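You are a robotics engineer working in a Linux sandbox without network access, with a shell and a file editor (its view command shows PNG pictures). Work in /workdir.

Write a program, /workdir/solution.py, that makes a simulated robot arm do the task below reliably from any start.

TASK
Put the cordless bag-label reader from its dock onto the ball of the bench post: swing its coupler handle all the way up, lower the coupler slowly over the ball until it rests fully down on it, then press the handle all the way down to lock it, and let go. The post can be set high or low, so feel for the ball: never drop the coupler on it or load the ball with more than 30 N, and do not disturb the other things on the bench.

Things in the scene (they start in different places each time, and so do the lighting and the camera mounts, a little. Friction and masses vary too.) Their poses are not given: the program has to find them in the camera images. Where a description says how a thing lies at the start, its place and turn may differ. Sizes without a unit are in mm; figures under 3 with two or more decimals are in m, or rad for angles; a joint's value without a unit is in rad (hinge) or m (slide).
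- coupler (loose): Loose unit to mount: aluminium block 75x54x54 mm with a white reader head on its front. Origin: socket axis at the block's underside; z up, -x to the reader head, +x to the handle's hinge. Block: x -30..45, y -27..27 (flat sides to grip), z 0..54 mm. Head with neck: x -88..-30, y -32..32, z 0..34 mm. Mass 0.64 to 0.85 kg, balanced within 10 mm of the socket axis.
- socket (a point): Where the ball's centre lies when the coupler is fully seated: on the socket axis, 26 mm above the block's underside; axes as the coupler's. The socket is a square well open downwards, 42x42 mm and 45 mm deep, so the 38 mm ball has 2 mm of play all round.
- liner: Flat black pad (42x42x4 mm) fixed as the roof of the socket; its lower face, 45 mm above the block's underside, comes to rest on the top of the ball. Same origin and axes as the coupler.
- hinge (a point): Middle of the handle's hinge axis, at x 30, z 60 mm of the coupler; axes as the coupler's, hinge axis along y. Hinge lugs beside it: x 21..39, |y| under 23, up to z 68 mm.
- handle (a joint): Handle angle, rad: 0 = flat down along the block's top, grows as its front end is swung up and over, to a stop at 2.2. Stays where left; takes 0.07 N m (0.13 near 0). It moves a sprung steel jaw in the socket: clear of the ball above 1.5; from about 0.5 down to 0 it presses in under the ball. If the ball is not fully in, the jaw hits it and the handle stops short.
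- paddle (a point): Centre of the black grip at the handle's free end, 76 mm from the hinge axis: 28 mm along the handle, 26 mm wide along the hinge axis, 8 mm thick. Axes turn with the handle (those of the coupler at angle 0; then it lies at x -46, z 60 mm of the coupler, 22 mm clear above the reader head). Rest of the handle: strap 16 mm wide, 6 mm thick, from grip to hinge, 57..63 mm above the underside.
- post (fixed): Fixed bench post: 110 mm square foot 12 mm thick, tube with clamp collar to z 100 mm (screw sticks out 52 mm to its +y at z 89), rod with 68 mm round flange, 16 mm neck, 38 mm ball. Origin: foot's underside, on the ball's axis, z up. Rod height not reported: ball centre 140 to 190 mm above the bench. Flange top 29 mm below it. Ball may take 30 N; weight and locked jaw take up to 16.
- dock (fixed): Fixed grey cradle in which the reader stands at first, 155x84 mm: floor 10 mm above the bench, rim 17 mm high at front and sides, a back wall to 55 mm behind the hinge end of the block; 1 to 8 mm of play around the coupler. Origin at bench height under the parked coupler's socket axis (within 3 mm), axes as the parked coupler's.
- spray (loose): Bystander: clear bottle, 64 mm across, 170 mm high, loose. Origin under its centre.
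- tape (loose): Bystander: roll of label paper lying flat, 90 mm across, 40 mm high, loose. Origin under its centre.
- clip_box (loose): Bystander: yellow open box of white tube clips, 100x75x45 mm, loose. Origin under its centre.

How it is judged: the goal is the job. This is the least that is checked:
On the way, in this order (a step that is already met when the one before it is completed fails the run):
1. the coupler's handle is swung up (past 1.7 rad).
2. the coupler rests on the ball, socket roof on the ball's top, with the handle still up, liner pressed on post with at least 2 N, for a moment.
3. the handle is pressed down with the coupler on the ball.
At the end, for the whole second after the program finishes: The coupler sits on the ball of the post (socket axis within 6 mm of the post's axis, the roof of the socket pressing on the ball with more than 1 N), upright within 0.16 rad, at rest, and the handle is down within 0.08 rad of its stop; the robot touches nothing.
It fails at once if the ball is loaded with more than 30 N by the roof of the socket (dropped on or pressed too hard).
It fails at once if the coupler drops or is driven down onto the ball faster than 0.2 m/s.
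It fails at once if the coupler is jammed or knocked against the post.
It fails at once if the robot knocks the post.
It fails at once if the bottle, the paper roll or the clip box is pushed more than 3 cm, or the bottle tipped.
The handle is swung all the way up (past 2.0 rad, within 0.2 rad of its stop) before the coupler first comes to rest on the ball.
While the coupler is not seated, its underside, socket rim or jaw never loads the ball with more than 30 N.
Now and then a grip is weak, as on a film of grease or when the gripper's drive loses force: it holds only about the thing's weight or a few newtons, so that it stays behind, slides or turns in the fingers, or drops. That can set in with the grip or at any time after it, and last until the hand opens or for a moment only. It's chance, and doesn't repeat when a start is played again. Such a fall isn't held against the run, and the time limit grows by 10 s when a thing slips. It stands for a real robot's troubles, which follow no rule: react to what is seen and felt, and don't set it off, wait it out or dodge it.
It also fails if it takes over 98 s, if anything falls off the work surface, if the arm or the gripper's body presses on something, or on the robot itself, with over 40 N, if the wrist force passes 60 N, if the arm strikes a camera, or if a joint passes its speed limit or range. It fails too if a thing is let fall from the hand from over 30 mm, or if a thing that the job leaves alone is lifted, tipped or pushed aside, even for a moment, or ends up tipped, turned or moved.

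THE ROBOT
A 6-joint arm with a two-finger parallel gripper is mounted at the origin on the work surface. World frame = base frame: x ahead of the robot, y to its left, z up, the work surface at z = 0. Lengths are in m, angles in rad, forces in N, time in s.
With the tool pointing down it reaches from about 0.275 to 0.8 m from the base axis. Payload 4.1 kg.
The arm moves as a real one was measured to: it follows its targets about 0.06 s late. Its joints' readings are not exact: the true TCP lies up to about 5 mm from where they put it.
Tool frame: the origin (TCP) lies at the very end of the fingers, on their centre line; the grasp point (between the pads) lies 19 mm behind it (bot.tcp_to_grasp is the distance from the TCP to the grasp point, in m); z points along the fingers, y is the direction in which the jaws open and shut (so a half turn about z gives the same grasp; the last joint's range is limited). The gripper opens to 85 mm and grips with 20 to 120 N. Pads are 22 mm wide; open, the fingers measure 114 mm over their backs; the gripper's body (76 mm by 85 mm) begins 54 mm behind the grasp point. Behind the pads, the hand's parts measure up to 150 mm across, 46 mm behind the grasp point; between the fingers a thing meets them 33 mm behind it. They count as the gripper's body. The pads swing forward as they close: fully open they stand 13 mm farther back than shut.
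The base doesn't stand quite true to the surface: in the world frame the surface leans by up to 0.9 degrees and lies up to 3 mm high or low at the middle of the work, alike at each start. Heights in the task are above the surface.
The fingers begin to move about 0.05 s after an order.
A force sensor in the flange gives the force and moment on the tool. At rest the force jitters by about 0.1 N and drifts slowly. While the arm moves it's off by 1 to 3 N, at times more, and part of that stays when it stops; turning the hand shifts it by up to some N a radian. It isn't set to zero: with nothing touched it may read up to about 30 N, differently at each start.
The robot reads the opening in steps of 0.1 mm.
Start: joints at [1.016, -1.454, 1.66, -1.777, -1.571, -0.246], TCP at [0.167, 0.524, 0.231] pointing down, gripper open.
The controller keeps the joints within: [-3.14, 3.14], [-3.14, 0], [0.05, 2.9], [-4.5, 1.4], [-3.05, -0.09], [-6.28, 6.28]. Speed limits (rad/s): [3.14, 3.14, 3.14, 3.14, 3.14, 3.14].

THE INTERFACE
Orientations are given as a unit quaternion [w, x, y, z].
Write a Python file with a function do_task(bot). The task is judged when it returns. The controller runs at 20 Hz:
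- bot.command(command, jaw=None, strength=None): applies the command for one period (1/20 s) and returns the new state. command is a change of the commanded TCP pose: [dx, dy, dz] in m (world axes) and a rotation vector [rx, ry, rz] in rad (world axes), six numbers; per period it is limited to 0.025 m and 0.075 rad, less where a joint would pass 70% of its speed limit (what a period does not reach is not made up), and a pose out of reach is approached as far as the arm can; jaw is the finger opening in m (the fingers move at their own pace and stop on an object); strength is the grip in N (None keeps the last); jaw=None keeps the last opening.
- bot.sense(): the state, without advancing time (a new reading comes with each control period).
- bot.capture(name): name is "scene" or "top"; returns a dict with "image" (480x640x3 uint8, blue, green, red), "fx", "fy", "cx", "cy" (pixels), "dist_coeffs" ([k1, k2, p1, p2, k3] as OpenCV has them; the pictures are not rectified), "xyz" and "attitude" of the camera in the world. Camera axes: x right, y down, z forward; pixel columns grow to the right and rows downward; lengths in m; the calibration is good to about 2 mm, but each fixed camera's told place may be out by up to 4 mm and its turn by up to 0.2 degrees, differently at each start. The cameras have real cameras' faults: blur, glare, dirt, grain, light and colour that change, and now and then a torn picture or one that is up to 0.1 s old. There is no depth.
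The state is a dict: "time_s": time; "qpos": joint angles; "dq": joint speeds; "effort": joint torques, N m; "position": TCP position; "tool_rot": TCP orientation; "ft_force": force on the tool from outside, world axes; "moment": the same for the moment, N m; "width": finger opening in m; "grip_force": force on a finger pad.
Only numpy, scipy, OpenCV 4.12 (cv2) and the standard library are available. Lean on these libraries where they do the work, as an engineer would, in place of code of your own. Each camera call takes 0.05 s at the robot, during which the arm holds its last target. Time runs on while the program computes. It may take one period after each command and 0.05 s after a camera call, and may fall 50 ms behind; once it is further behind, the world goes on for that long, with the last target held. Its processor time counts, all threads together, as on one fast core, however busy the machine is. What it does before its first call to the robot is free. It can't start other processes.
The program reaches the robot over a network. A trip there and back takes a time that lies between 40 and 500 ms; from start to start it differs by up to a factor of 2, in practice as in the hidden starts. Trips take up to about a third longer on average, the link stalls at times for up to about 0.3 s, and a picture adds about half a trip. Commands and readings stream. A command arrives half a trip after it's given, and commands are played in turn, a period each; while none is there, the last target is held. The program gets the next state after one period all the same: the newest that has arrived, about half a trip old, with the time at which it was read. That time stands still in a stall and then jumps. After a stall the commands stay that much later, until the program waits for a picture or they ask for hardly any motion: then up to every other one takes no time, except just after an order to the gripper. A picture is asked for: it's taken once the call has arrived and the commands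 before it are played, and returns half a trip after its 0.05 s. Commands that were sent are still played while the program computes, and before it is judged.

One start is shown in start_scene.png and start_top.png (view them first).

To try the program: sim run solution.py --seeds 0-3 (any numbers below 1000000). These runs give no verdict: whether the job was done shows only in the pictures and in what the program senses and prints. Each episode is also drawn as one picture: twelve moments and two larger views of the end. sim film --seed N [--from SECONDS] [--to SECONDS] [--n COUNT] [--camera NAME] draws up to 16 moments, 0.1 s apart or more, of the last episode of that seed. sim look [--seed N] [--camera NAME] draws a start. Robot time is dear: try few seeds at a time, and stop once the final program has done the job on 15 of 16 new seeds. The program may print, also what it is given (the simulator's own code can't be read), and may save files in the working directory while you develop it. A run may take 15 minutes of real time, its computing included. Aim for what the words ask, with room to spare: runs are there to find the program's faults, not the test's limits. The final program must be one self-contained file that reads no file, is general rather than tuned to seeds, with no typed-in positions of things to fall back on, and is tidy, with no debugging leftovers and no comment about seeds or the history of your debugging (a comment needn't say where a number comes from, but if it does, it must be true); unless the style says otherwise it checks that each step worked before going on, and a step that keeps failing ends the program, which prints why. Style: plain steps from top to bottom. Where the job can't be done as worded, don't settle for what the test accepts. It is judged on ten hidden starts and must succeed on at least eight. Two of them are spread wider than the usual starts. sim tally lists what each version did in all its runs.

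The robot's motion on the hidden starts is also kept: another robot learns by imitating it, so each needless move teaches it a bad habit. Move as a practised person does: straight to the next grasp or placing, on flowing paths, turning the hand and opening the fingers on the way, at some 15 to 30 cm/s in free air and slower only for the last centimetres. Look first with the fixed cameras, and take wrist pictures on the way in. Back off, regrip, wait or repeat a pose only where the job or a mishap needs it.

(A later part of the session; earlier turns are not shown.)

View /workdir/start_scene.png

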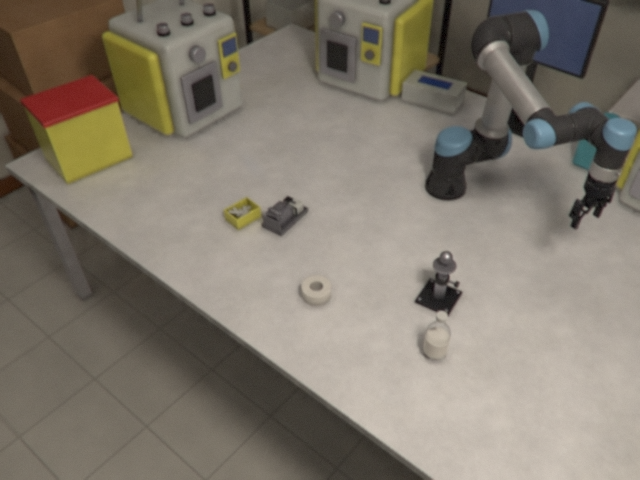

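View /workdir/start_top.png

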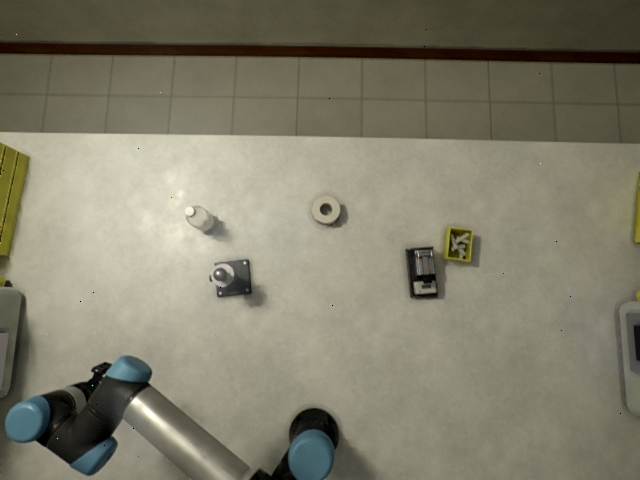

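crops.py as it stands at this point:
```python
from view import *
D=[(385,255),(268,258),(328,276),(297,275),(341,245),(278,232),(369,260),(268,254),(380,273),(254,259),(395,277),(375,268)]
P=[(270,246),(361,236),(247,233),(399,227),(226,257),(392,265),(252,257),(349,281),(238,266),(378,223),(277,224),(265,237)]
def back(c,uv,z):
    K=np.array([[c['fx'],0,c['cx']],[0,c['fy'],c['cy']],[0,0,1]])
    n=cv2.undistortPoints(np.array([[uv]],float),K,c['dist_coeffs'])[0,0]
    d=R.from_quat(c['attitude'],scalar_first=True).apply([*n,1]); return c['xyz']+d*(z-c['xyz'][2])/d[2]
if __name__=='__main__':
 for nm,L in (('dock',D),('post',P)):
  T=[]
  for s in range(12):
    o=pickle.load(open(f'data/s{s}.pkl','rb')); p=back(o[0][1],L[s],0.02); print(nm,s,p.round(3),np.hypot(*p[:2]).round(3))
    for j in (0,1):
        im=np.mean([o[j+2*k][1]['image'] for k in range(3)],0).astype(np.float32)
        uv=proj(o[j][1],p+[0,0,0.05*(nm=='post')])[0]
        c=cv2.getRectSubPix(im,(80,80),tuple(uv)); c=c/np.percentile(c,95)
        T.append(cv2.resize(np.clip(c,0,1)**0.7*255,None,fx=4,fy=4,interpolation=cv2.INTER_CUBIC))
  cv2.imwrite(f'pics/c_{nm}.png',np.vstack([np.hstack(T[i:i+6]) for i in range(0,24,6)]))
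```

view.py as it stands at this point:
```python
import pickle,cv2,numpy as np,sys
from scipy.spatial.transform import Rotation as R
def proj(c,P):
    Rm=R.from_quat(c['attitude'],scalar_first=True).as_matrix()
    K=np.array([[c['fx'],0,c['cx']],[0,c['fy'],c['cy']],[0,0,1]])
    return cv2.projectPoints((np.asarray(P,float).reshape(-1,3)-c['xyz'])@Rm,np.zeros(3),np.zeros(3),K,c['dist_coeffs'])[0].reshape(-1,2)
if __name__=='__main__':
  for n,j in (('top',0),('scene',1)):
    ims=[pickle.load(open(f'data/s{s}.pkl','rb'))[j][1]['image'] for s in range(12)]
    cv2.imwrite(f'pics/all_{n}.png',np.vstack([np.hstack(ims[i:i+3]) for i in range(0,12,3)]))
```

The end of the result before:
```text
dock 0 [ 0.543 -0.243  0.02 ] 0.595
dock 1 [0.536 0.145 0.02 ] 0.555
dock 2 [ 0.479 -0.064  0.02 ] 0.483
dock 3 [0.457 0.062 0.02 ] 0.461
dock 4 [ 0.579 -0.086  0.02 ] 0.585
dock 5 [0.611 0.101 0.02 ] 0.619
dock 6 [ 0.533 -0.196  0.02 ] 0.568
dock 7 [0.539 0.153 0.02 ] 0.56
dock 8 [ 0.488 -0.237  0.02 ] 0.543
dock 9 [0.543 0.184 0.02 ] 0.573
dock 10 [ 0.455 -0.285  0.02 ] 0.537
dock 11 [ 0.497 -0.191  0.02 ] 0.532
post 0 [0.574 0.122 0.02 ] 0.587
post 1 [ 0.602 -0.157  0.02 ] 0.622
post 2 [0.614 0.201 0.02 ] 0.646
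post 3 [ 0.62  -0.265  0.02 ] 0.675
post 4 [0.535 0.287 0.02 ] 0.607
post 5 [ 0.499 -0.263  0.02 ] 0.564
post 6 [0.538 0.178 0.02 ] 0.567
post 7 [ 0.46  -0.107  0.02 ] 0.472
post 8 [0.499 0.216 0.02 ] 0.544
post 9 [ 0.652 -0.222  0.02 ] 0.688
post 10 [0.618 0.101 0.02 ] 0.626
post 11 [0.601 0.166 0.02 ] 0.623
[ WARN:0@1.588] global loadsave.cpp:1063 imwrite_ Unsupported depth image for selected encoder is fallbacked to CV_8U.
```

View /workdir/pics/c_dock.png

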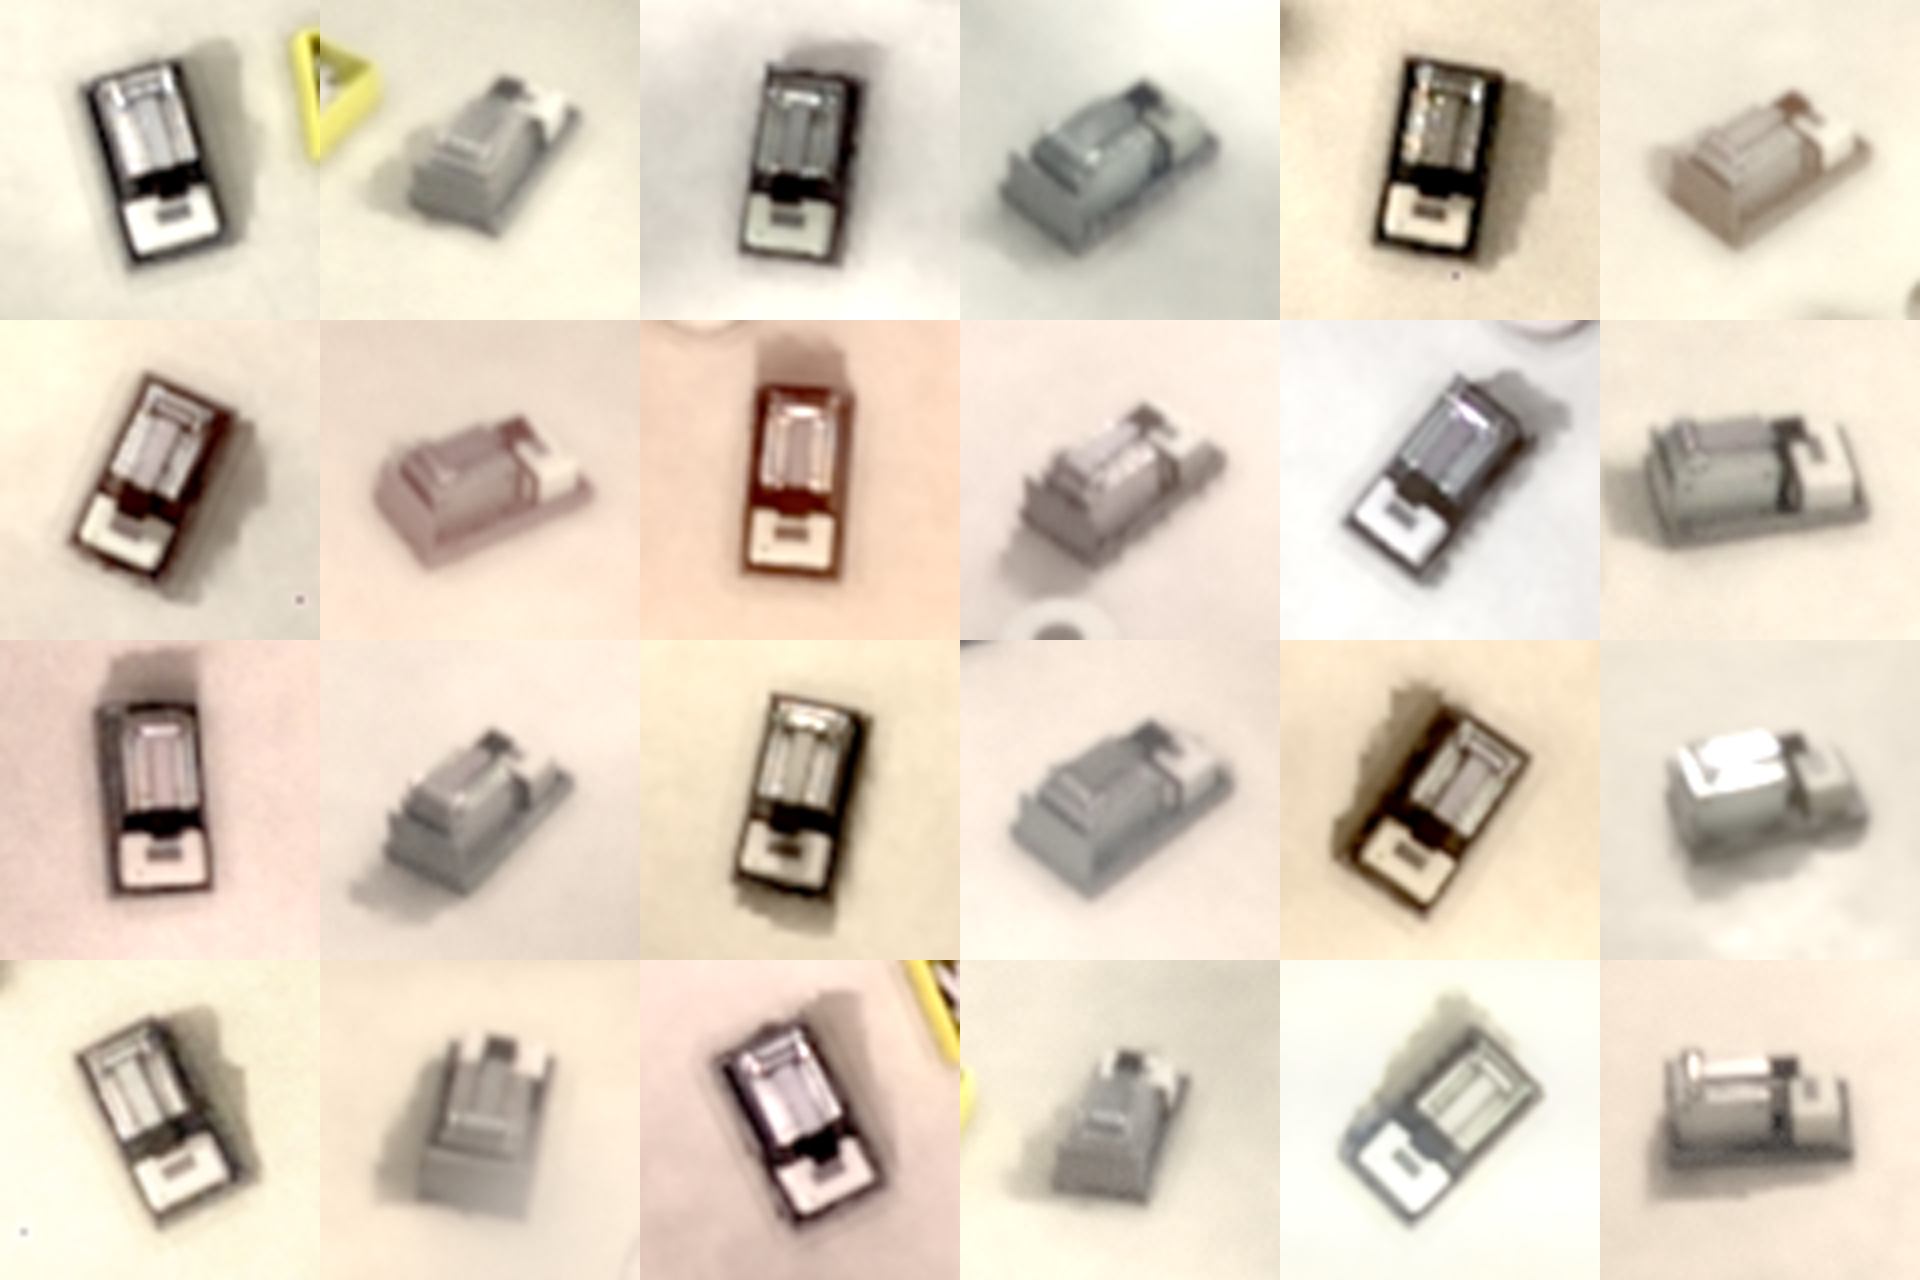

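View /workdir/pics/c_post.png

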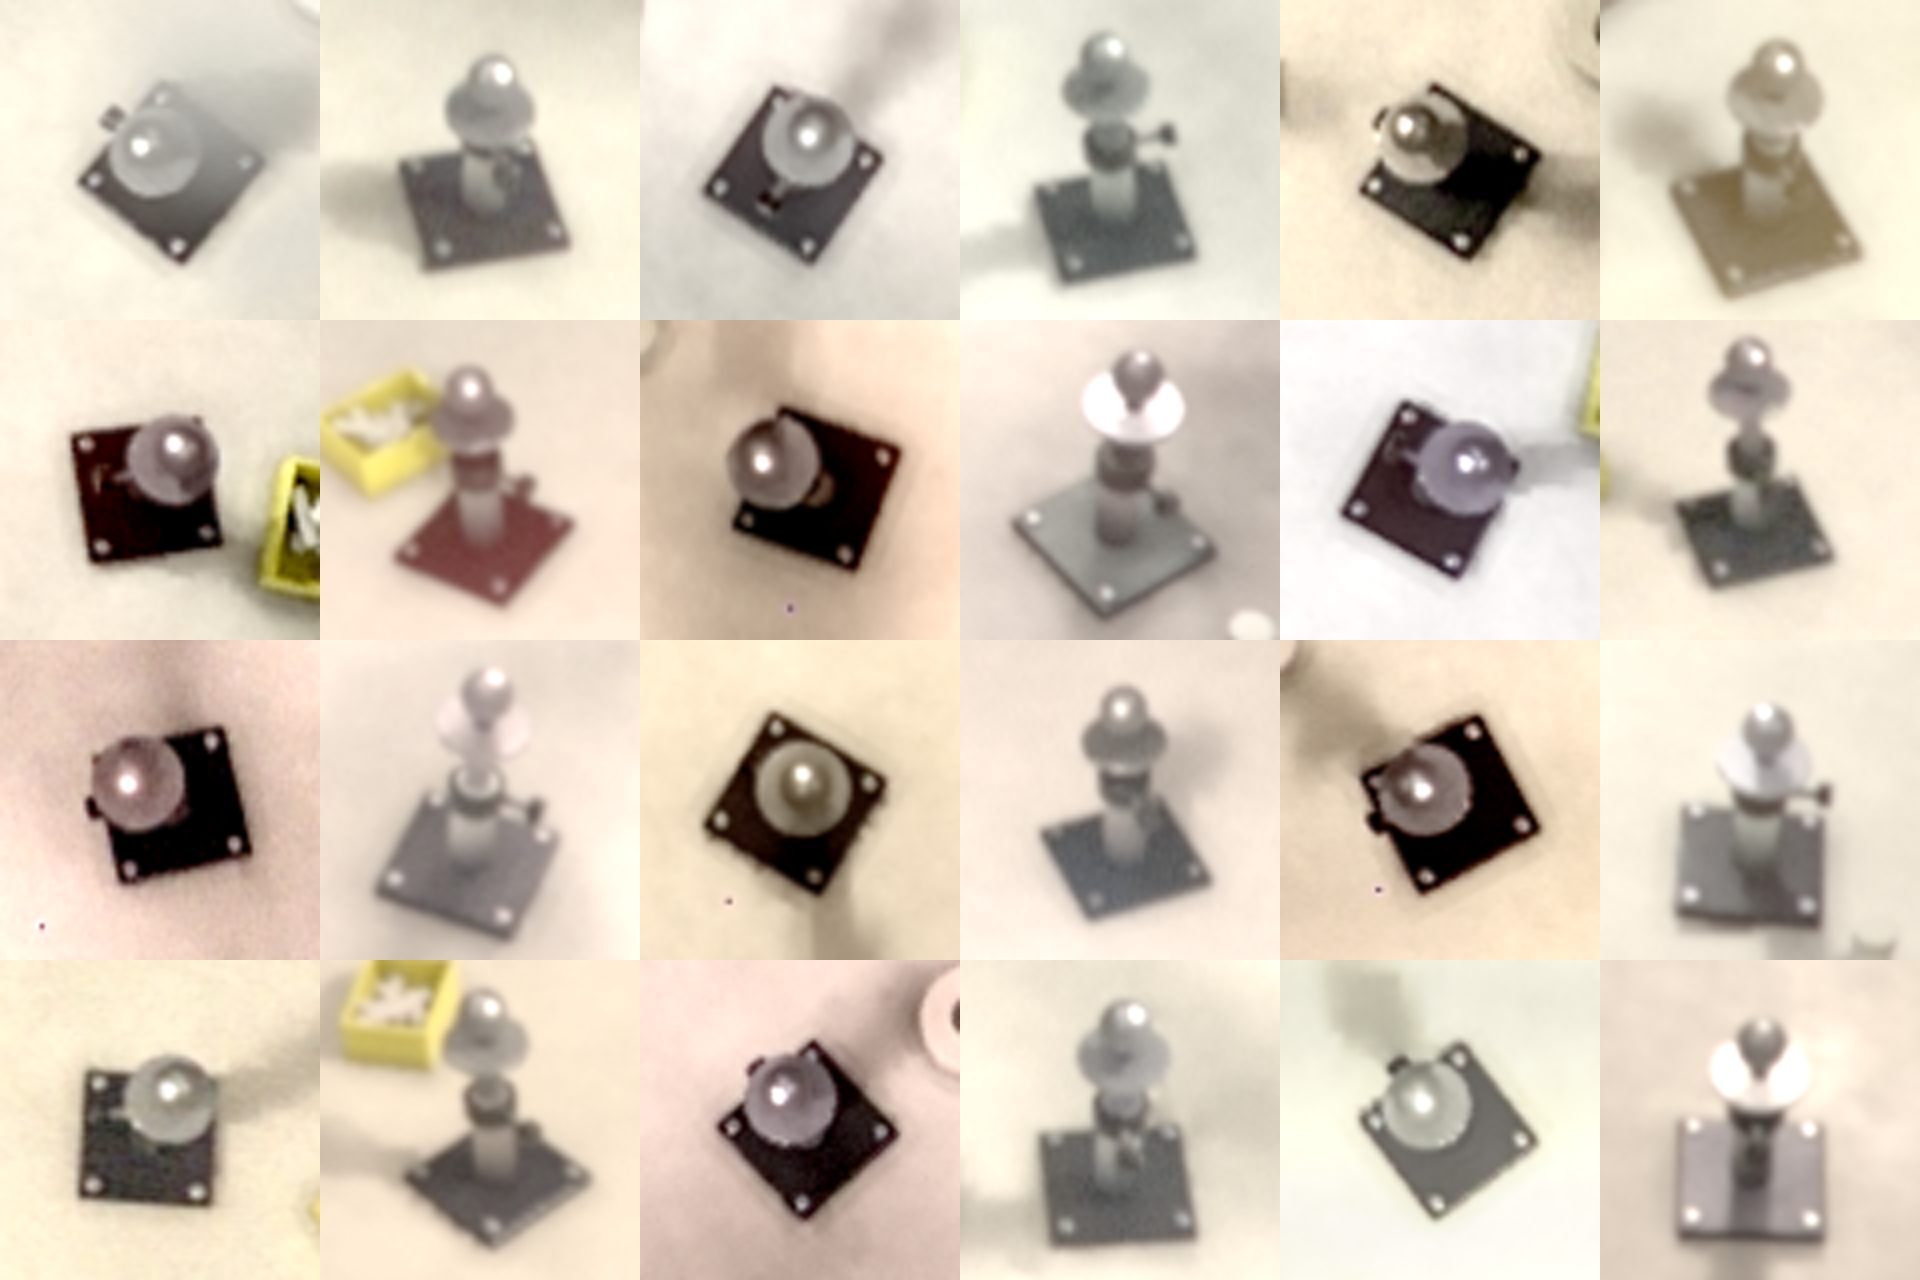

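```bash
cd /workdir; cat > probe.py <<'E'
import numpy as np
from scipy.spatial.transform import Rotation as R
def do_task(bot):
    s=bot.sense(); p=s['position'].copy()
    def go(t,v=0.25,jaw=None):
        nonlocal p,s
        d=np.array(t)-p; n=max(4,int(np.linalg.norm(d)/v*30)); u=np.linspace(0,1,n+1); u=3*u*u-2*u**3
        for du in np.diff(u): s=bot.command([*(d*du),0,0,0],jaw)
        p=p+d
    for i,(x,y) in enumerate([(0.42,0.42),(0.33,0.0),(0.40,-0.42),(0.70,-0.15),(0.72,0.15)]):
        go([p[0],p[1],0.23],jaw=0); go([x,y,0.23]); go([x,y,0.014])
        for _ in range(8): s=bot.command([0]*6)
        f0=s['ft_force']; log=[]
        print('err',(s['position']-p).round(4),f0.round(2))
        for k in range(200):
            s=bot.command([0,0,-0.0002,0,0,0]); p[2]-=0.0002
            f=s['ft_force']-f0; log.append([s['time_s'],p[2]*1e3,s['position'][2]*1e3,*f])
            if f[2]>4: break
        for k in range(8):
            s=bot.command([0]*6); log.append([s['time_s'],p[2]*1e3,s['position'][2]*1e3,*(s['ft_force']-f0)])
        np.set_printoptions(suppress=True,precision=2,linewidth=150)
        print(x,y); print(np.array(log)[-15:] if i==0 else np.array(log)[[-13,-12,-11,-10,-9,-1]])
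    go([p[0],p[1],0.1])
E
sim run probe.py --seeds 8
```

```text
seed 8: ran (47.41 s)
  peaks (forces smoothed over 0.04 s; joint_speed as a share of its limit): {'wrist_N': 52.82, 'joint_speed': 0.29}
  printed:
    err [-0.0001 -0.0001 -0.0002] [0.1  0.63 9.7 ]
    0.42 0.42
    [[ 7.06 -0.6   0.08 -0.09  0.05 -0.63]
     [ 7.11 -0.8  -0.12  0.28  0.14 -0.01]
     [ 7.15 -1.   -0.28 -0.29  0.19 -0.07]
     [ 7.21 -1.2  -0.52 -0.26 -0.01 -0.14]
     [ 7.26 -1.4  -0.72 -0.03  0.06 -0.69]
     [ 7.3  -1.6  -0.88  0.22  0.12 -0.64]
     [ 7.36 -1.8  -1.01 -2.73 -1.98  6.14]
     [ 7.42 -1.8  -1.06 -4.65 -3.56 10.12]
     [ 7.47 -1.8  -1.1  -6.18 -4.56 13.82]
     [ 7.51 -1.8  -1.12 -7.42 -6.   16.49]
     [ 7.56 -1.8  -1.11 -7.29 -5.63 15.71]
     [ 7.61 -1.8  -1.1  -7.27 -5.59 15.52]
     [ 7.66 -1.8  -1.1  -7.15 -5.47 15.34]
     [ 7.71 -1.8  -1.1  -7.05 -5.47 15.32]
     [ 7.76 -1.8  -1.1  -7.03 -5.42 15.44]]
    err [-0.  0. -0.] [0.31 0.87 9.48]
    0.33 0.0
    [[ 16.56   1.     1.69  -0.43  -0.1    0.35]
     [ 16.61   0.8    1.49  -0.59   0.18   0.37]
     [ 16.66   0.6    1.29  -0.36  -0.16  -0.09]
     [ 16.71   0.4    1.09  -0.28   0.38   0.92]
     [ 16.76   0.2    0.96  -6.21   2.34  15.3 ]
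     [ 17.16   0.2    0.8  -21.17   7.21  47.33]]
    err [-0.  0. -0.] [0.14 0.69 9.92]
    0.4 -0.42
    [[25.81  1.6   2.29 -0.59  0.09  0.25]
     [25.85  1.4   2.12 -0.36  0.05 -0.33]
     [25.91  1.2   1.89 -0.42  0.19 -0.08]
     [25.96  1.    1.69 -0.86  1.32  3.39]
     [26.01  0.8   1.64 -2.5   3.13  7.77]
     [26.41  0.8   1.55 -6.1   7.77 16.88]]
    err [-0.  0. -0.] [0.36 0.85 9.39]
    0.7 -0.15
    [[35.51 -0.8  -0.12 -0.24  0.07  0.56]
     [35.56 -1.   -0.31 -0.26 -0.52  0.52]
     [35.61 -1.2  -0.51 -0.55 -0.12  0.28]
     [35.66 -1.4  -0.69 -1.65 -0.04  3.45]
     [35.71 -1.6  -0.72 -3.4   0.67  5.48]
     [36.11 -1.6  -0.8  -6.94  2.09 11.48]]
    err [-0.  0. -0.] [0.1  0.85 9.53]
    0.72 0.15
    [[44.81 -1.6  -1.01 -0.27  0.11  0.29]
     [44.86 -1.8  -1.21 -0.3   0.23  0.47]
     [44.91 -2.   -1.42 -0.23 -0.    0.53]
     [44.97 -2.2  -1.65 -0.69 -0.41  1.24]
     [45.01 -2.4  -1.71 -2.57 -0.77  4.3 ]
     [45.42 -2.4  -1.78 -5.52 -0.91  8.35]]
seed 8 drawn, picture: /workdir/pics/film_14_8.png
1 run
```

```bash
cd /workdir; cat > vis.py <<'E'
import cv2
import numpy as np
from scipy.optimize import least_squares
from scipy.spatial.transform import Rotation

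MM = 1e-3


def rot_z(a):
    return np.array([[np.cos(a), -np.sin(a), 0], [np.sin(a), np.cos(a), 0], [0, 0, 1]])


class View:
    """The median of a few pictures of one camera, with its calibration."""

    def __init__(self, shots):
        c = shots[0]
        self.xyz = np.asarray(c["xyz"], float)
        self.axes = Rotation.from_quat(np.roll(c["attitude"], -1)).as_matrix()
        self.c = c
        greys = [cv2.cvtColor(s["image"], cv2.COLOR_BGR2GRAY).astype(np.float32) for s in shots]
        greys = [g / g.mean() for g in greys]
        self.grey = np.median(greys, axis=0).astype(np.float32) if len(greys) > 1 else greys[0]

    def project(self, points):
        p = (points - self.xyz) @ self.axes
        x, y = p[..., 0] / p[..., 2], p[..., 1] / p[..., 2]
        k1, k2, p1, p2, k3 = self.c["dist_coeffs"]
        r2 = x * x + y * y
        k = 1 + r2 * (k1 + r2 * (k2 + r2 * k3))
        u = x * k + 2 * p1 * x * y + p2 * (r2 + 2 * x * x)
        v = y * k + p1 * (r2 + 2 * y * y) + 2 * p2 * x * y
        return np.stack([u * self.c["fx"] + self.c["cx"], v * self.c["fy"] + self.c["cy"]], -1)

    def sample(self, points):
        uv = self.project(points).astype(np.float32)
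        return cv2.remap(self.grey, uv[..., 0], uv[..., 1], cv2.INTER_LINEAR, borderMode=cv2.BORDER_REPLICATE)
E
cat > avg.py <<'E'
from vis import *
from crops import D,P,back
import pickle
# learn the mean look of the docked reader
def grid(x,y,a,z,step=1):
    X,Y=np.meshgrid(np.arange(-115,85,step),np.arange(-60,60,step)); p=np.stack([X*MM,Y*MM,0*X+z],-1)
    return p@rot_z(a).T+[x,y,0]
T=np.ones((120,200),np.float32)
def rect(x0,x1,y,v): T[60-y:60+y,x0+115:x1+115]=v
rect(-97,58,42,.2);rect(-88,-52,32,1);rect(-30,45,27,.7);rect(-60,-32,13,.1)
T=cv2.GaussianBlur(T,(0,0),2.5)
from scipy.optimize import minimize
ims=[]
for s in range(12):
    o=pickle.load(open(f'data/s{s}.pkl','rb')); v=View([c for n,c in o if n=='top']); p=back(o[0][1],D[s],0.045)
    f=lambda q:-np.corrcoef(v.sample(grid(q[0]*MM,q[1]*MM,q[2]/100,0.05))[20:100,20:170].ravel(),T[20:100,20:170].ravel())[0,1]
    a=min(np.arange(-100,100,5),key=lambda a:f([p[0]/MM+20*np.cos(a/100),p[1]/MM+20*np.sin(a/100),a]))
    r=minimize(f,[p[0]/MM+20*np.cos(a/100),p[1]/MM+20*np.sin(a/100),a],method='Powell'); print(s,r.x.round(1),r.fun)
    q=r.x; im=[v.sample(grid(q[0]*MM,q[1]*MM,q[2]/100,z)) for z in (0.044,0.064,0.017)]; ims.append(np.vstack(im)/np.percentile(im[0],90))
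m=np.mean(ims,0); m=cv2.cvtColor(cv2.resize((np.clip(m*220,0,255)).astype(np.uint8),None,fx=4,fy=4),8)
for x in range(-100,80,10): 
    for k in range(3): cv2.line(m,((x+115)*4,k*480),((x+115)*4,k*480+50),(0,0,255)); cv2.putText(m,str(x),((x+115)*4-10,k*480+60),0,.35,(0,0,255))
for y in range(-50,60,10):
    for k in range(3): cv2.line(m,(0,(y+60)*4+k*480),(50,(y+60)*4+k*480),(0,0,255))
cv2.imwrite('pics/avg.png',m)
E
python3 avg.py
```

View /workdir/pics/avg.png

View /workdir/pics/film_14_8.png

```text
0 [ 561.  -231.    21.4] -0.8372579863947056
1 [549.  138.8 -16. ] -0.7494218556320459
2 [500.3 -64.5 -16.4] -0.8016829093546006
3 [477.5  60.2 -39. ] -0.7676049673631894
4 [595.4 -84.4  -8.4] -0.8469323421314909
5 [626.9  87.  -66.9] -0.6930839422976152
6 [ 553.  -188.9    7. ] -0.8440285705157752
7 [561.3 146.3 -16.9] -0.6427294522481732
8 [ 497.6 -245.6  -58.2] -0.7847116320870565
9 [560.7 193.5  44.8] -0.7683229038266347
10 [ 472.9 -273.1   42.8] -0.8292874518445577
11 [ 506.2 -207.9  -79.6] -0.8282175556817809
```

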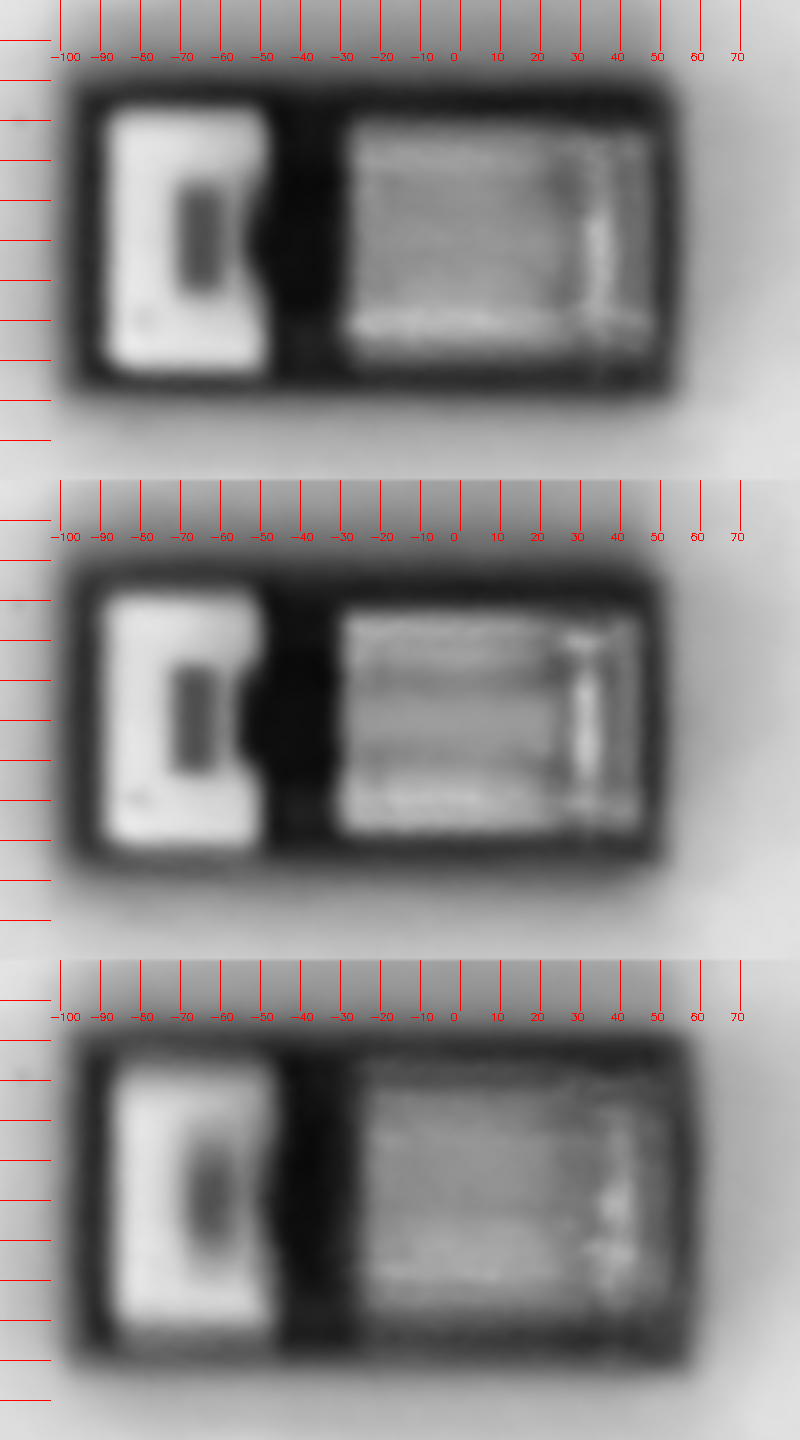

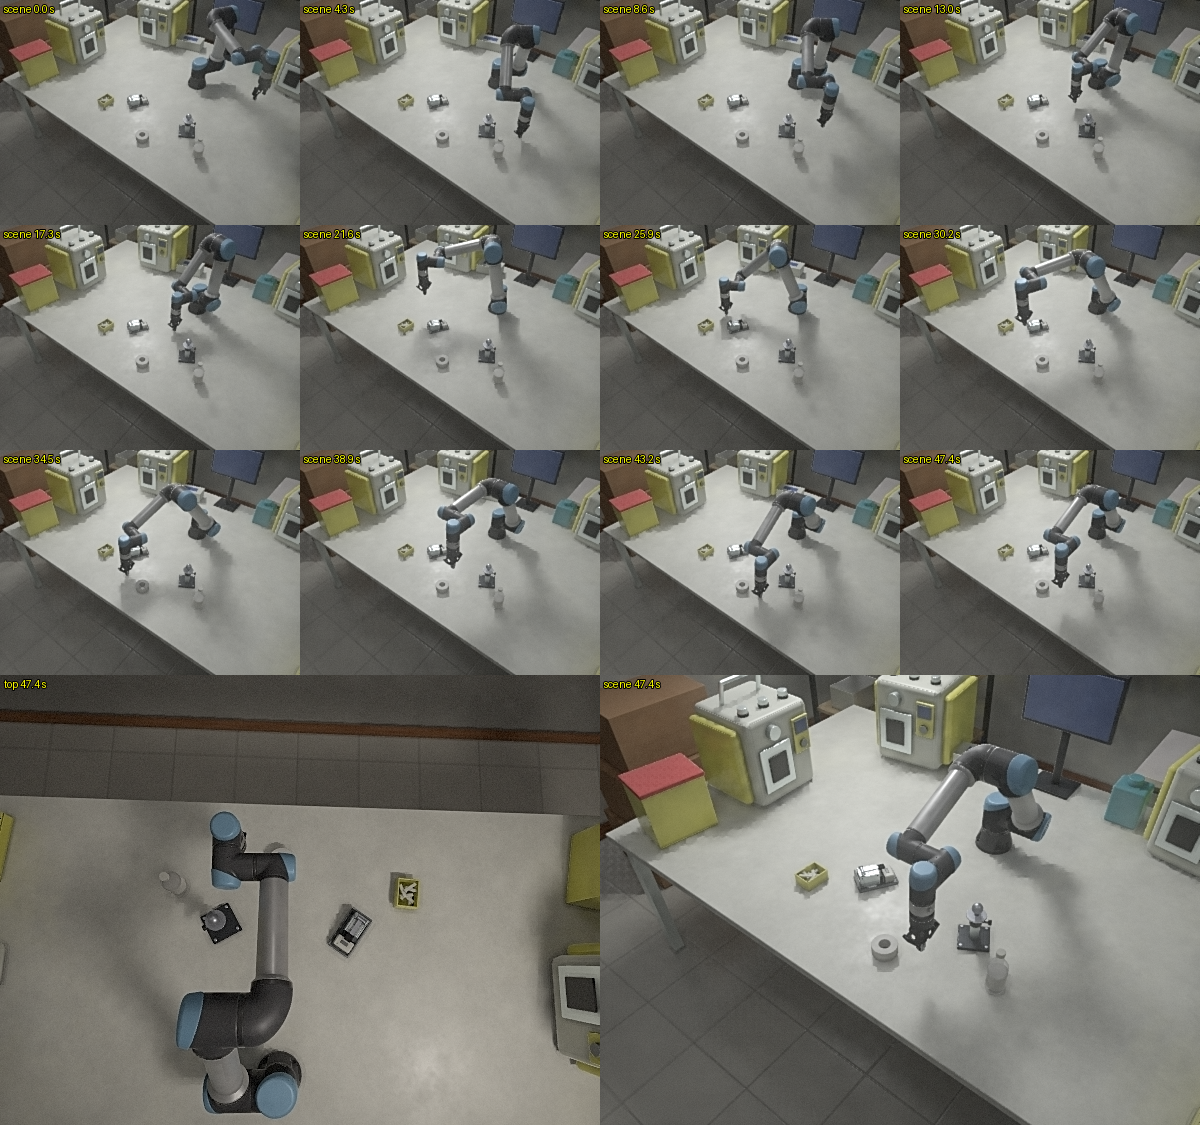

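```bash
cd /workdir; cat >> vis.py <<'E'


def box(x0, x1, half_y, z0, z1):
    """The top and the four sides of a box, each anticlockwise from outside."""
    ring = [(x0, -half_y), (x1, -half_y), (x1, half_y), (x0, half_y)]
    sides = [[(*a, z0), (*b, z0), (*b, z1), (*a, z1)] for a, b in zip(ring, ring[1:] + ring[:1])]
    return [("face", np.array(f, float) * MM) for f in sides + [[(*a, z1) for a in ring]]]


def circle(radius, z, x=0, y=0, n=20):
    a = np.arange(n) * 2 * np.pi / n
    return np.stack([x + radius * np.cos(a), y + radius * np.sin(a), np.full(n, z)], 1) * MM


def cylinder(radius, z0, z1):
    return [("hull", np.vstack([circle(radius, z0), circle(radius, z1)])), ("hull", circle(radius, z1))]


def placed(parts, origin, yaw=0.0):
    turn = rot_z(yaw).T
    return [(kind, points @ turn + origin) for kind, points in parts]


DOCK = box(-97, 58, 42, 0, 17)
DOCK_WALL = box(50, 58, 42, 17, 55)
READER = (box(-88, -48, 32, 7, 34) + box(-71, -59, 14, 34, 34)[-1:] + box(-30, 45, 27, 7, 54)
          + box(21, 39, 23, 54, 68))
HANDLE = box(-32, 24, 8, 57, 63)[-1:] + box(-60, -32, 13, 56, 64)
FOOT = (box(-55, 55, 55, 0, 12) + [("hull", circle(5, 14, x, y, 10)) for x in (-42, 42) for y in (-42, 42)]
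        + cylinder(15, 12, 78)[:1] + cylinder(20, 78, 100))
FLANGE = cylinder(34, -35, -29)
BALL = [("hull", np.vstack([circle(19 * np.cos(a), 19 * np.sin(a)) for a in np.linspace(-1.4, 1.4, 11)]))]


def docked_reader(q):
    x, y, yaw, dock_x, dock_y = q
    dock = [dock_x, dock_y, 0]
    return (placed(DOCK, dock, yaw) + placed(DOCK_WALL, dock, yaw)
            + placed(READER + HANDLE, [x, y, 0.010], yaw))


def post_model(q):
    x, y, yaw, height = q
    rod = [("hull", np.vstack([circle(10, 100), circle(10, height / MM - 33)]))]
    return placed(FOOT + rod, [x, y, 0], yaw) + placed(FLANGE + BALL, [x, y, height])


class Patch:
    """A window of a view, compared with a drawing of a model whose faces take whatever greys fit best."""
    FINE = 4

    def __init__(self, view, parts, margin=4):
        uv = view.project(np.vstack([p for _, p in parts]))
        self.view = view
        self.corner = np.clip(np.floor(uv.min(0)).astype(int) - margin, 0, [620, 460])
        far = np.clip(np.ceil(uv.max(0)).astype(int) + margin + 1, self.corner + 10, [640, 480])
        self.grey = cv2.GaussianBlur(view.grey, (0, 0), 0.6)[self.corner[1]:far[1], self.corner[0]:far[0]]
        self.h, self.w = self.grey.shape
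        v, u = np.mgrid[:self.h, :self.w]
        self.cell = np.kron(v * self.w + u, np.ones((self.FINE, self.FINE), int)).ravel()
        self.ramps = np.stack([u.ravel() / self.w - 0.5, v.ravel() / self.h - 0.5], 1)
        self.weight = np.ones(self.h * self.w)

    def residual(self, parts, blur=1.1):
        labels = np.zeros((self.h * self.FINE, self.w * self.FINE), np.uint8)
        uv = (self.view.project(np.vstack([p for _, p in parts])) - self.corner + 0.5) * self.FINE - 0.5
        uv = np.round(uv * 16).astype(np.int32)
        ends = np.cumsum([len(p) for _, p in parts])
        count = 1
        for (kind, p), end in zip(parts, ends):
            outline = uv[end - len(p):end]
            if kind == "hull":
                outline = cv2.convexHull(outline)
            elif cv2.contourArea(outline, True) >= 0:
                continue
            cv2.fillConvexPoly(labels, outline, count, cv2.LINE_8, 4)
            count += 1
        cover = np.bincount(self.cell * count + labels.ravel(), minlength=self.h * self.w * count)
        cover = cover.reshape(self.h, self.w, count).astype(np.float32) / self.FINE ** 2
        cover = cv2.GaussianBlur(cover, (0, 0), blur).reshape(-1, count)
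        basis = np.hstack([cover, cover[:, :1] * self.ramps]) * self.weight[:, None]
        seen = self.grey.ravel() * self.weight
        mean = self.grey.mean()
        greys = np.linalg.solve(basis.T @ basis + 0.05 * np.eye(count + 2), basis.T @ seen + 0.02 * mean)
        self.dbg=(basis@greys/self.weight).reshape(self.h,self.w)
        return (seen - basis @ greys) / self.grey.std()

    def fit(self, model, start, steps, rounds=6):
        """Gauss-Newton on the model's parameters, discounting glare and shadows. Returns them and the misfit."""
        q, nudges = np.array(start, float), np.diag(steps)
        for _ in range(rounds):
            self.weight[:] = 1
            r = self.residual(model(q))
            self.weight = 1 / np.sqrt(1 + (r / 0.25) ** 2)
            r = self.residual(model(q))
            jac = np.stack([self.residual(model(q + d)) - self.residual(model(q - d)) for d in nudges], 1) / 2
            move = np.clip(-np.linalg.lstsq(jac, r, rcond=None)[0], -3, 3)
            q += move * steps
            if np.abs(move).max() < 0.12:
                break
        return q, r.std()


def coarse_matches(top, z, shapes, yaws, size):
    """Best place and turn, in the arm's reach, of a flat pattern of grey rectangles at height z."""
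    step = 0.005
    x, y = np.meshgrid(np.arange(0.2, 0.92, step), np.arange(-0.66, 0.66, step))
    flat = np.log(cv2.GaussianBlur(top.sample(np.stack([x, y, np.full_like(x, z)], -1)), (0, 0), 0.6) + 0.1)
    n = int(size / step)
    u, v = np.meshgrid(*[np.arange(-n, n + 1) * step / MM] * 2)
    scores = []
    for yaw in yaws:
        a, b = u * np.cos(yaw) + v * np.sin(yaw), v * np.cos(yaw) - u * np.sin(yaw)
        pattern = np.ones(u.shape, np.float32)
        for x0, x1, half_y, grey in shapes:
            inside = np.clip(np.minimum(np.minimum(a - x0, x1 - a), half_y - np.abs(b)) / 7 + 0.5, 0, 1)
            pattern += (grey - pattern) * inside.astype(np.float32)
        scores.append(cv2.matchTemplate(flat, pattern, cv2.TM_CCOEFF_NORMED))
    scores = np.array(scores)
    x, y = x[n:-n, n:-n], y[n:-n, n:-n]
    best = scores.max(0) * (np.hypot(x, y) > 0.3) * (np.hypot(x, y) < 0.82)
    found = []
    for _ in range(3):
        i = np.unravel_index(best.argmax(), best.shape)
        found.append((best[i], x[i], y[i], yaws[scores[:, i[0], i[1]].argmax()]))
        best[np.hypot(x - x[i], y - y[i]) < 0.1] = 0
    return found


def find_reader(top):
    shapes = [(-77, 78, 42, 0), (-68, -28, 32, 1), (-10, 65, 27, 0.7), (-51, -12, 13, 0.1)]
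    f = coarse_matches(top, 0.045, shapes, np.arange(0, 2 * np.pi, np.pi / 24), 0.095)
    score, x, y, yaw = f[0]
    x, y = x + 0.02 * np.cos(yaw), y + 0.02 * np.sin(yaw)
    start = [x, y, yaw, x, y]
    p=Patch(top, docked_reader(start))
    q, misfit = p.fit(docked_reader, start, [MM, MM, 0.02, MM, MM])
    return q, misfit,p,f,start


def find_post(top, scene, reader):
    f = coarse_matches(top, 0.012, [(-55, 55, 55, 0), (-25, 25, 25, 0.35)], np.arange(0, np.pi / 2, np.pi / 24), 0.085)
    f = [m for m in f if np.hypot(m[1]-reader[0],m[2]-reader[1])>0.1]
    score, x, y, yaw = f[0]
    start=[x,y,yaw,0.165]
    p=Patch(top,post_model(start),6)
    q,m=p.fit(post_model,start,[MM*1.5,MM*1.5,0.03,0.008])
    p2=Patch(scene,post_model([*q[:3],0.19]),6)
    h=min(np.arange(0.135,0.2,0.005),key=lambda h:p2.residual(post_model([*q[:3],h])).std())
    q2,m2=p2.fit(post_model,[*q[:3],h],[MM*1.5,MM*1.5,0.03,0.002],8)
    return q,m,p,q2,m2,p2,f
E
cat > tv.py <<'E'
from vis import *
import pickle,time
np.set_printoptions(suppress=True,precision=1,linewidth=170)
T=[]
for s in range(12):
    o=pickle.load(open(f'data/s{s}.pkl','rb')); top=View([c for n,c in o if n=='top']); sc=View([c for n,c in o if n=='scene'])
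    t=time.process_time(); r,m,p,f,st=find_reader(top); t1=time.process_time()
    q,m1,p1,q2,m2,p2,f2=find_post(top,sc,r); t2=time.process_time()
    print(s,r[:3]*1e3,(r[3:]-r[:2])*1e3,(r-st)[:3]*1e3,'%.2f'%m,[round(float(a[0]),2) for a in f],'|',q*1e3,(q2-q)*1e3,'%.2f %.2f'%(m1,m2),[round(float(a[0]),2) for a in f2],'%.2f %.2f'%(t1-t,t2-t1))
    for pp in (p,p1,p2):
        for im in (pp.grey,pp.dbg):
            c=np.zeros((80,80),np.uint8); a=np.clip(im/pp.grey.max()*255,0,255)[:80,:80]; c[:a.shape[0],:a.shape[1]]=a; T.append(cv2.resize(c,None,fx=2,fy=2))
cv2.imwrite('pics/fit.png',np.vstack([np.hstack(T[i:i+12]) for i in range(0,72,12)]))
E
OMP_NUM_THREADS=1 OPENBLAS_NUM_THREADS=1 python3 tv.py
```

View /workdir/pics/fit.png

```text
0 [ 560.1 -230.9  250.6] [ 2.6 -5.2] [  0.8  -1.1 -11.2] 0.17 [0.77, 0.61, 0.58] | [572.8 120.3 900.  168.5] [ -8.2   0.1  -2.  -19.7] 0.15 0.14 [0.78, 0.71, 0.67] 0.21 0.29
1 [ 548.3  141.9 6130.7] [ 3.9 -1.7] [ -1.5   4.5 -21.6] 0.16 [0.83, 0.63, 0.61] | [ 600.9 -156.7  954.1  203.1] [  9.4  -2.4  -7.  -24.2] 0.14 0.12 [0.82, 0.77] 0.18 0.29
2 [ 499.8  -64.2 6128.7] [ 1.9 -3.3] [ -0.1   3.4 -23.6] 0.17 [0.81, 0.61, 0.59] | [ 612.1  197.2 1008.4  181.1] [  1.1  10.3   2.3 -10.8] 0.15 0.14 [0.8, 0.64] 0.15 0.33
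3 [ 477.    59.4 5894.4] [-4.5 -0.3] [3.5 2.  3.9] 0.17 [0.73, 0.59, 0.51] | [ 622.4 -264.5  163.   168.5] [5.  3.6 7.7 4.6] 0.13 0.12 [0.84, 0.63] 0.25 0.27
4 [ 595.7  -84.5 6205.5] [ 3.7 -1.4] [ 0.9  3.1 53.2] 0.15 [0.85, 0.66, 0.6] | [ 537.   287.5 1244.1  180. ] [-2.2  1.3  7.2 -0.4] 0.14 0.16 [0.83, 0.7, 0.63] 0.16 0.30
5 [ 627.3   89.3 5609.3] [ 0.8 -1.2] [  1.4   1.4 -19.4] 0.14 [0.78, 0.62, 0.6] | [ 498.6 -267.5 1041.7  187.7] [ 2.4 -3.3 12.3  2.4] 0.11 0.10 [0.87, 0.63] 0.23 0.26
6 [ 551.8 -190.    82.8] [ 3.9 -0.7] [ -3.   -2.6 -48.1] 0.16 [0.81, 0.63, 0.59] | [540.8 178.8 256.9 195.5] [ 5.8 -0.1 -1.9 -9.9] 0.14 0.15 [0.8, 0.69, 0.68] 0.19 0.32
7 [ 560.9  147.1 6119. ] [-5.3  1.7] [  1.   -0.3 -33.3] 0.14 [0.76, 0.64, 0.61] | [ 462.  -107.5 1056.2  162.3] [ -3.9   4.3 -15.2   0.3] 0.14 0.12 [0.85, 0.66] 0.20 0.29
8 [ 497.8 -244.3 5734.2] [-0.3  3.8] [  0.5  -4.3 -25.4] 0.16 [0.74, 0.62, 0.61] | [502.3 219.7 527.1 162. ] [  5.4   0.8   6.8 -14.6] 0.14 0.14 [0.86, 0.78] 0.23 0.29
9 [561.2 191.5 422.9] [ 2.2 -1.4] [ 2.7  3.8 30.2] 0.16 [0.72, 0.59, 0.58] | [ 650.3 -220.9 1473.8  173.1] [-2.5  7.8 -6.9  8. ] 0.13 0.15 [0.83, 0.76] 0.28 0.33
10 [ 473.  -273.9  442.8] [-0.1 -5.7] [-0.5  3.4 50.1] 0.17 [0.76, 0.6, 0.59] | [619.8 100.4 770.1 178.8] [  4.6   4.3 -13.1  -4.3] 0.15 0.13 [0.82, 0.74, 0.61] 0.24 0.24
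11 [ 505.2 -208.7 5484.7] [3.7 0.9] [  1.   -4.5 -13.1] 0.13 [0.83, 0.62, 0.6] | [603.7 168.3 648.2 171.1] [  1.8  -3.1  15.7 -15.8] 0.14 0.15 [0.82, 0.73] 0.27 0.37
```

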